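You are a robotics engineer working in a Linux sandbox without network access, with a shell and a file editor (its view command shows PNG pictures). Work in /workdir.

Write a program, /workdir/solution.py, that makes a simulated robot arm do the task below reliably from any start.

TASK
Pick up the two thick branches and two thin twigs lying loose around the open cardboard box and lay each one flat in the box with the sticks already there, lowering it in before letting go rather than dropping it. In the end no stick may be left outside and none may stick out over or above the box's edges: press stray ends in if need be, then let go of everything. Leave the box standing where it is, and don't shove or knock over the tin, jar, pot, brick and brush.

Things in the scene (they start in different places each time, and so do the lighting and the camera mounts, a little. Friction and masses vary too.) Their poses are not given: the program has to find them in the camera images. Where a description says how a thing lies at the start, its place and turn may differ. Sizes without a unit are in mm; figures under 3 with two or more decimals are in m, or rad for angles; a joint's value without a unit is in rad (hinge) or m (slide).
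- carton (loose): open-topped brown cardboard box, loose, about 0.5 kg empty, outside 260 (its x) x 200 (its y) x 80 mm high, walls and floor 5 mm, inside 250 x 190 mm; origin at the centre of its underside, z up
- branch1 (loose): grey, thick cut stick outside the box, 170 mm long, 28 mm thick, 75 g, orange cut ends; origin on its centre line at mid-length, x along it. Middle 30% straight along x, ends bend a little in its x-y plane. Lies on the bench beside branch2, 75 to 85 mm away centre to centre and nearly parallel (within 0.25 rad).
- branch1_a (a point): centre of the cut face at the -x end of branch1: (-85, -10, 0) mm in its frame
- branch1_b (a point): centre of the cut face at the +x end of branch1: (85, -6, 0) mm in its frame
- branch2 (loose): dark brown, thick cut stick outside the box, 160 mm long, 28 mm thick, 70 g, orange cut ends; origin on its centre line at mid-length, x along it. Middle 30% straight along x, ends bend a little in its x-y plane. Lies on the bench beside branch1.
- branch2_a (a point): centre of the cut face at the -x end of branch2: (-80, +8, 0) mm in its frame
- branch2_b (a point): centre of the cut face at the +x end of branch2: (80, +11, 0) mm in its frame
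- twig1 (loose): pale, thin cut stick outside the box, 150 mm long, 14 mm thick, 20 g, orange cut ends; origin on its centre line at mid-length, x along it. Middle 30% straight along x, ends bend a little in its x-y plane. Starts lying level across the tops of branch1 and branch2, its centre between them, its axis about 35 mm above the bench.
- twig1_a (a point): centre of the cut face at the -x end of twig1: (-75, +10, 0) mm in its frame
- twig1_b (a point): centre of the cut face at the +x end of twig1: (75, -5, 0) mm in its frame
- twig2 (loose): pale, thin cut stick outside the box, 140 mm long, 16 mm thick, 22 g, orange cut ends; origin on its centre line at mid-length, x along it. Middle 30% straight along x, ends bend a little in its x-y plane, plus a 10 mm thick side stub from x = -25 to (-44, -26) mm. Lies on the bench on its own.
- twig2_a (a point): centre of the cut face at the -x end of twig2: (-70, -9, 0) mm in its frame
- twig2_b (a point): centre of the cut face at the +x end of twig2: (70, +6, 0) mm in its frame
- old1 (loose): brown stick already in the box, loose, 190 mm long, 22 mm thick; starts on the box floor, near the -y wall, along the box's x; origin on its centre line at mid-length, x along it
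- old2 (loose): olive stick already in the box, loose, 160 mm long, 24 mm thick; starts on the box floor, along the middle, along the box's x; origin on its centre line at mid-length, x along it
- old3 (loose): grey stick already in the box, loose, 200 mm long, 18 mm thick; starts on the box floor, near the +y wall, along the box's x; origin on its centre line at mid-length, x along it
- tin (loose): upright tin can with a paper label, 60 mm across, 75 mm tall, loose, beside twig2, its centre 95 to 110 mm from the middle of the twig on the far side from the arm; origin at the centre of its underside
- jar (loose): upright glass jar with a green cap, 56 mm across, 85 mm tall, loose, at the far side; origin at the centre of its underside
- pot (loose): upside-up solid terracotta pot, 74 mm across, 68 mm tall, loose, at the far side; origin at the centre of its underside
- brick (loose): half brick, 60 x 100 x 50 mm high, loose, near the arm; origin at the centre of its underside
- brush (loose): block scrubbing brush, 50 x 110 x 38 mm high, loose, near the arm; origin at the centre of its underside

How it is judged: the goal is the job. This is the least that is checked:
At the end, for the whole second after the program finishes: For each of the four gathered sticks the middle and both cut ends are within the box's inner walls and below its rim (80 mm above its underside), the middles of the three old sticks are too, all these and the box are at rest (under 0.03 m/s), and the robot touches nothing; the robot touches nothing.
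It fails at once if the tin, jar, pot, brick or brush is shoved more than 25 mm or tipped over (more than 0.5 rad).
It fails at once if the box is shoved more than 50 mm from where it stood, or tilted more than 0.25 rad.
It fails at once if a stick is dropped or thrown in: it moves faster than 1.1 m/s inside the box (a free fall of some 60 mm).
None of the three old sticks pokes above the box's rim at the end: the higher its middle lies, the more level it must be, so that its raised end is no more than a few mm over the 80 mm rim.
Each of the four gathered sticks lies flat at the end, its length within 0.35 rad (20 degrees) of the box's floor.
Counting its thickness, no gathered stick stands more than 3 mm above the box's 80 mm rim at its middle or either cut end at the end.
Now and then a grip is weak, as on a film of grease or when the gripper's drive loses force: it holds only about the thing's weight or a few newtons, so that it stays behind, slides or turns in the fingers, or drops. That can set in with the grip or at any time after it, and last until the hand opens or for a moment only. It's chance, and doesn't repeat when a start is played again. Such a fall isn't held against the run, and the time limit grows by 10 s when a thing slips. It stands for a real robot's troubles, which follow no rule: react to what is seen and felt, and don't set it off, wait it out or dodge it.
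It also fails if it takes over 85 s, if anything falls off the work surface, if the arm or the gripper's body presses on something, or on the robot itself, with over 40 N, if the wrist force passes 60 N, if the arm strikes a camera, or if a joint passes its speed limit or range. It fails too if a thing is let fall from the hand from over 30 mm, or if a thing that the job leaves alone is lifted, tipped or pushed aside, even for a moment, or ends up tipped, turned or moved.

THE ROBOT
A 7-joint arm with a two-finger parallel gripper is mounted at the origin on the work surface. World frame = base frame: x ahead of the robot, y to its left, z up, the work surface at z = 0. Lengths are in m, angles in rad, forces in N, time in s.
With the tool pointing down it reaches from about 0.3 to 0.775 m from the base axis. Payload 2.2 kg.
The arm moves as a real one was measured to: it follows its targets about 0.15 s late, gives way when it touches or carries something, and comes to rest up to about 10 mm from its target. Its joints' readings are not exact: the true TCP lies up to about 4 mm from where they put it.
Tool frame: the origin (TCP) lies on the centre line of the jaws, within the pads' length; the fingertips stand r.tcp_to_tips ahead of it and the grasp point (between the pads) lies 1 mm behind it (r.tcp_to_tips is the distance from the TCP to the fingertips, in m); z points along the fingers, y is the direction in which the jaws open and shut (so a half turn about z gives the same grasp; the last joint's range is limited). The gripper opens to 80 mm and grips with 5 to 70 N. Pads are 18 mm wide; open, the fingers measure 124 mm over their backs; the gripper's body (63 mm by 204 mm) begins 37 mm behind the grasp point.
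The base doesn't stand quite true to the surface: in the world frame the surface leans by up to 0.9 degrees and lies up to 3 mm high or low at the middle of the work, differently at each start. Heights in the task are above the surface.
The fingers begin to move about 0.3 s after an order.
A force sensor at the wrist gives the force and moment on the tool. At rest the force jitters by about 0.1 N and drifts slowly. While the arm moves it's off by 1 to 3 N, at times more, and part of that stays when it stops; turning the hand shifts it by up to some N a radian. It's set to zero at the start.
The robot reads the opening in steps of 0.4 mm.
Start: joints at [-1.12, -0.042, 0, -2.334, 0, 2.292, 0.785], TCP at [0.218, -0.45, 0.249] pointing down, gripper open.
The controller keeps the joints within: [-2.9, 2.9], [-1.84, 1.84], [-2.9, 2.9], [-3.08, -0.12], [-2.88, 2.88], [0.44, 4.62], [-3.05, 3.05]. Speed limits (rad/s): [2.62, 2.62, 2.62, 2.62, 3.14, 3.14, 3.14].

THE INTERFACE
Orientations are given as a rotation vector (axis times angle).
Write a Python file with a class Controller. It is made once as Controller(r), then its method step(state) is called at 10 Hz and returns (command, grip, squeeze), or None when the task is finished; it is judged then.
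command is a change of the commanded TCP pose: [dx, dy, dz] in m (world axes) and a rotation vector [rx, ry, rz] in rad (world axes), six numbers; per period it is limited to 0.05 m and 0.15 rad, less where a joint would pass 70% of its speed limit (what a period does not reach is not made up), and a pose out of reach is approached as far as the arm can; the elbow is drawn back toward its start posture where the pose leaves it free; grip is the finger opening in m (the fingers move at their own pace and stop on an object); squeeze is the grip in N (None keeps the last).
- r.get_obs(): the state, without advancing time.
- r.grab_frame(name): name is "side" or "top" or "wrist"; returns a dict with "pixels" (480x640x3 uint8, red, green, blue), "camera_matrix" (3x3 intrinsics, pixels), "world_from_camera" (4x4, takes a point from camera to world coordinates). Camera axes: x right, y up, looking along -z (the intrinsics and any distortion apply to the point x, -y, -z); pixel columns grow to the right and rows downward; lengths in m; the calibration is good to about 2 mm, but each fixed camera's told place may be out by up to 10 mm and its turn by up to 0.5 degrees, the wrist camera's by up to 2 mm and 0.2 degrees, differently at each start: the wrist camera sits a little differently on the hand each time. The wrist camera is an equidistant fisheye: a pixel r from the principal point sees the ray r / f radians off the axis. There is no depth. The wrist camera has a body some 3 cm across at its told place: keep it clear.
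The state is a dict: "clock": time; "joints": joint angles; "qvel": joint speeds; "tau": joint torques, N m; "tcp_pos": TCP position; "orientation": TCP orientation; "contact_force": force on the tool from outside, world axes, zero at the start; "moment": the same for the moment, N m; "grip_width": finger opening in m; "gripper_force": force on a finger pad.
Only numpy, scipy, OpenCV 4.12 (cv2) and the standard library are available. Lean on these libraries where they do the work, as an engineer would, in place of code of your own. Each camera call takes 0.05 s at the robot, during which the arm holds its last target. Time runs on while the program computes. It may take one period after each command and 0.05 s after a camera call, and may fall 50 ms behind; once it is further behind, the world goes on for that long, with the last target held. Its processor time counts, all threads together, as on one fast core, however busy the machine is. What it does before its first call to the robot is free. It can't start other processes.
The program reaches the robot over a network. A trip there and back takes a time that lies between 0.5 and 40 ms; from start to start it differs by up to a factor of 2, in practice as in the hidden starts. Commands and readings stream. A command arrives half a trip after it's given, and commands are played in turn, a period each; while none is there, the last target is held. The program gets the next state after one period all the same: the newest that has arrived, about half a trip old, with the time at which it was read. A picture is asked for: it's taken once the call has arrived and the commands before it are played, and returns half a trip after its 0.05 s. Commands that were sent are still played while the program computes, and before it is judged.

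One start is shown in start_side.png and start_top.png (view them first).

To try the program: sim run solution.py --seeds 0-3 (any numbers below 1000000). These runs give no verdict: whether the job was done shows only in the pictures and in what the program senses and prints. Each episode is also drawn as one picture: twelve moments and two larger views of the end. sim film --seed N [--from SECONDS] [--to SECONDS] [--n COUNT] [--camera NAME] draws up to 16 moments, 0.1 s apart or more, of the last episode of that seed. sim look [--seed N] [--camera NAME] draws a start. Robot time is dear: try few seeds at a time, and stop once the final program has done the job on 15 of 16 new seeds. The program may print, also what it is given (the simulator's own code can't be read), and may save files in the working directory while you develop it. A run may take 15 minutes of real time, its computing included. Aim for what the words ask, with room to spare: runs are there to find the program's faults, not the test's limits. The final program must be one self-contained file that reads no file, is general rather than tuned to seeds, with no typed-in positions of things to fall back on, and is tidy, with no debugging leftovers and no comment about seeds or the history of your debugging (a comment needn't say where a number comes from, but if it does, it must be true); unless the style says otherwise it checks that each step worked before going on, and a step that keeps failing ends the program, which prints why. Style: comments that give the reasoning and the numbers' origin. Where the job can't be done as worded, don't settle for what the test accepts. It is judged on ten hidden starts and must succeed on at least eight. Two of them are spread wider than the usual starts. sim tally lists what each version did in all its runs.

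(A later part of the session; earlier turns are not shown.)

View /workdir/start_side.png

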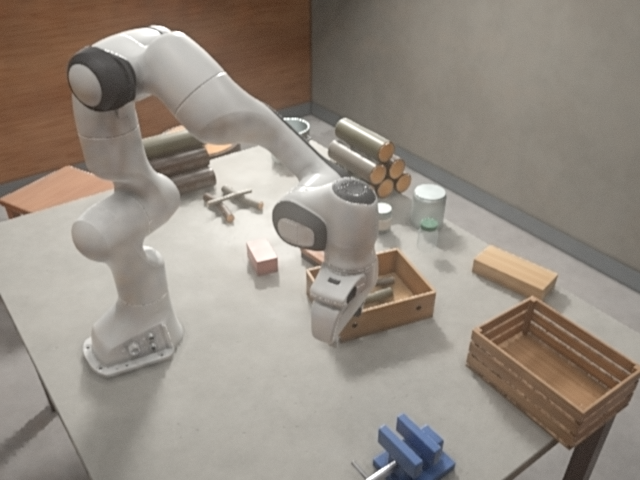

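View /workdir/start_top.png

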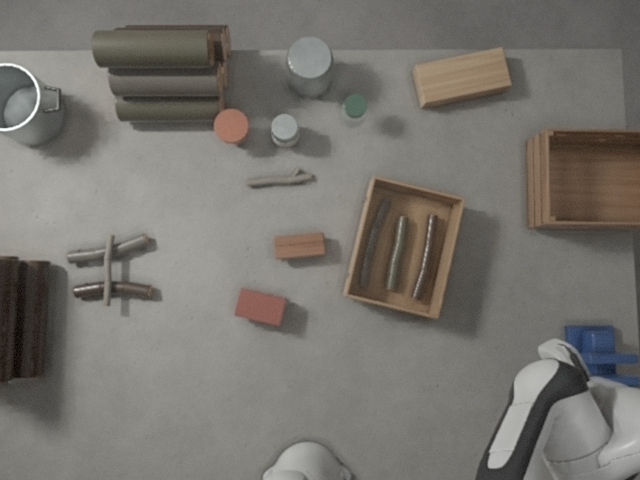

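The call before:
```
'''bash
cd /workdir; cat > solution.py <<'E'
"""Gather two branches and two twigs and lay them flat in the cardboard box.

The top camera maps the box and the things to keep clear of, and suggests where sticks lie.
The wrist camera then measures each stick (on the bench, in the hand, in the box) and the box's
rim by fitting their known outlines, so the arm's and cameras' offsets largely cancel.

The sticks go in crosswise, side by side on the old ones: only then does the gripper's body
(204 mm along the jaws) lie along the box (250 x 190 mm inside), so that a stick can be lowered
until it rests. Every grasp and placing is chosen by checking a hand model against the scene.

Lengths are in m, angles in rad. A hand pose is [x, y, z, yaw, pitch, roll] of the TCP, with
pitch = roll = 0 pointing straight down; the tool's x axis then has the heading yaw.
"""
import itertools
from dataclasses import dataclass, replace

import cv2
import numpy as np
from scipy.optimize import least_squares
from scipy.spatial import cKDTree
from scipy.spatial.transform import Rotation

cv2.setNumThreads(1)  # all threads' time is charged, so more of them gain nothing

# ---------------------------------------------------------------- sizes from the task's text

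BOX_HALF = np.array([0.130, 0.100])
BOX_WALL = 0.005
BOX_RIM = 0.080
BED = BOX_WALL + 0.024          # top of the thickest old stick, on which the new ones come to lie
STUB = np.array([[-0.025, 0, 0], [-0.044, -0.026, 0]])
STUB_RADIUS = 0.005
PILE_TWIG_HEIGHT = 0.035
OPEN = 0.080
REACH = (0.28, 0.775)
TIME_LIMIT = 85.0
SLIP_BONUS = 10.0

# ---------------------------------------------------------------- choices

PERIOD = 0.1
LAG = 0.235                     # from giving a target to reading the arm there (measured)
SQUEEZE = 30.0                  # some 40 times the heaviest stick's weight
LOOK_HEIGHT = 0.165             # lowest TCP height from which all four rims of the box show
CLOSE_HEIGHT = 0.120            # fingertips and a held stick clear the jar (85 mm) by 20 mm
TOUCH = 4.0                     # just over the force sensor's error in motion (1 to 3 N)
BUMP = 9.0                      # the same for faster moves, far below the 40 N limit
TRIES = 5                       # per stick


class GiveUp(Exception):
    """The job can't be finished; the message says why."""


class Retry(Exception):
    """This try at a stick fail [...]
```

View /workdir/pics/m0.png

View /workdir/pics/m1.png

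```text
0 0.35 0.28 12
1 0.31 0.29 12
2 0.32 0.29 12
3 0.32 0.30 12
4 0.30 0.28 12
5 0.32 0.29 12
6 0.32 0.30 12
7 0.32 0.28 12
8 0.30 0.27 12
9 0.31 0.29 12
10 0.33 0.30 12
11 0.32 0.28 12
12 0.30 0.30 12
13 0.33 0.30 12
14 0.33 0.31 12
15 0.31 0.29 12
16 0.32 0.30 12
17 0.33 0.30 12
18 0.33 0.29 12
19 0.31 0.29 12
20 0.32 0.30 12
21 0.32 0.31 12
22 0.33 0.28 12
23 0.31 0.30 12
```

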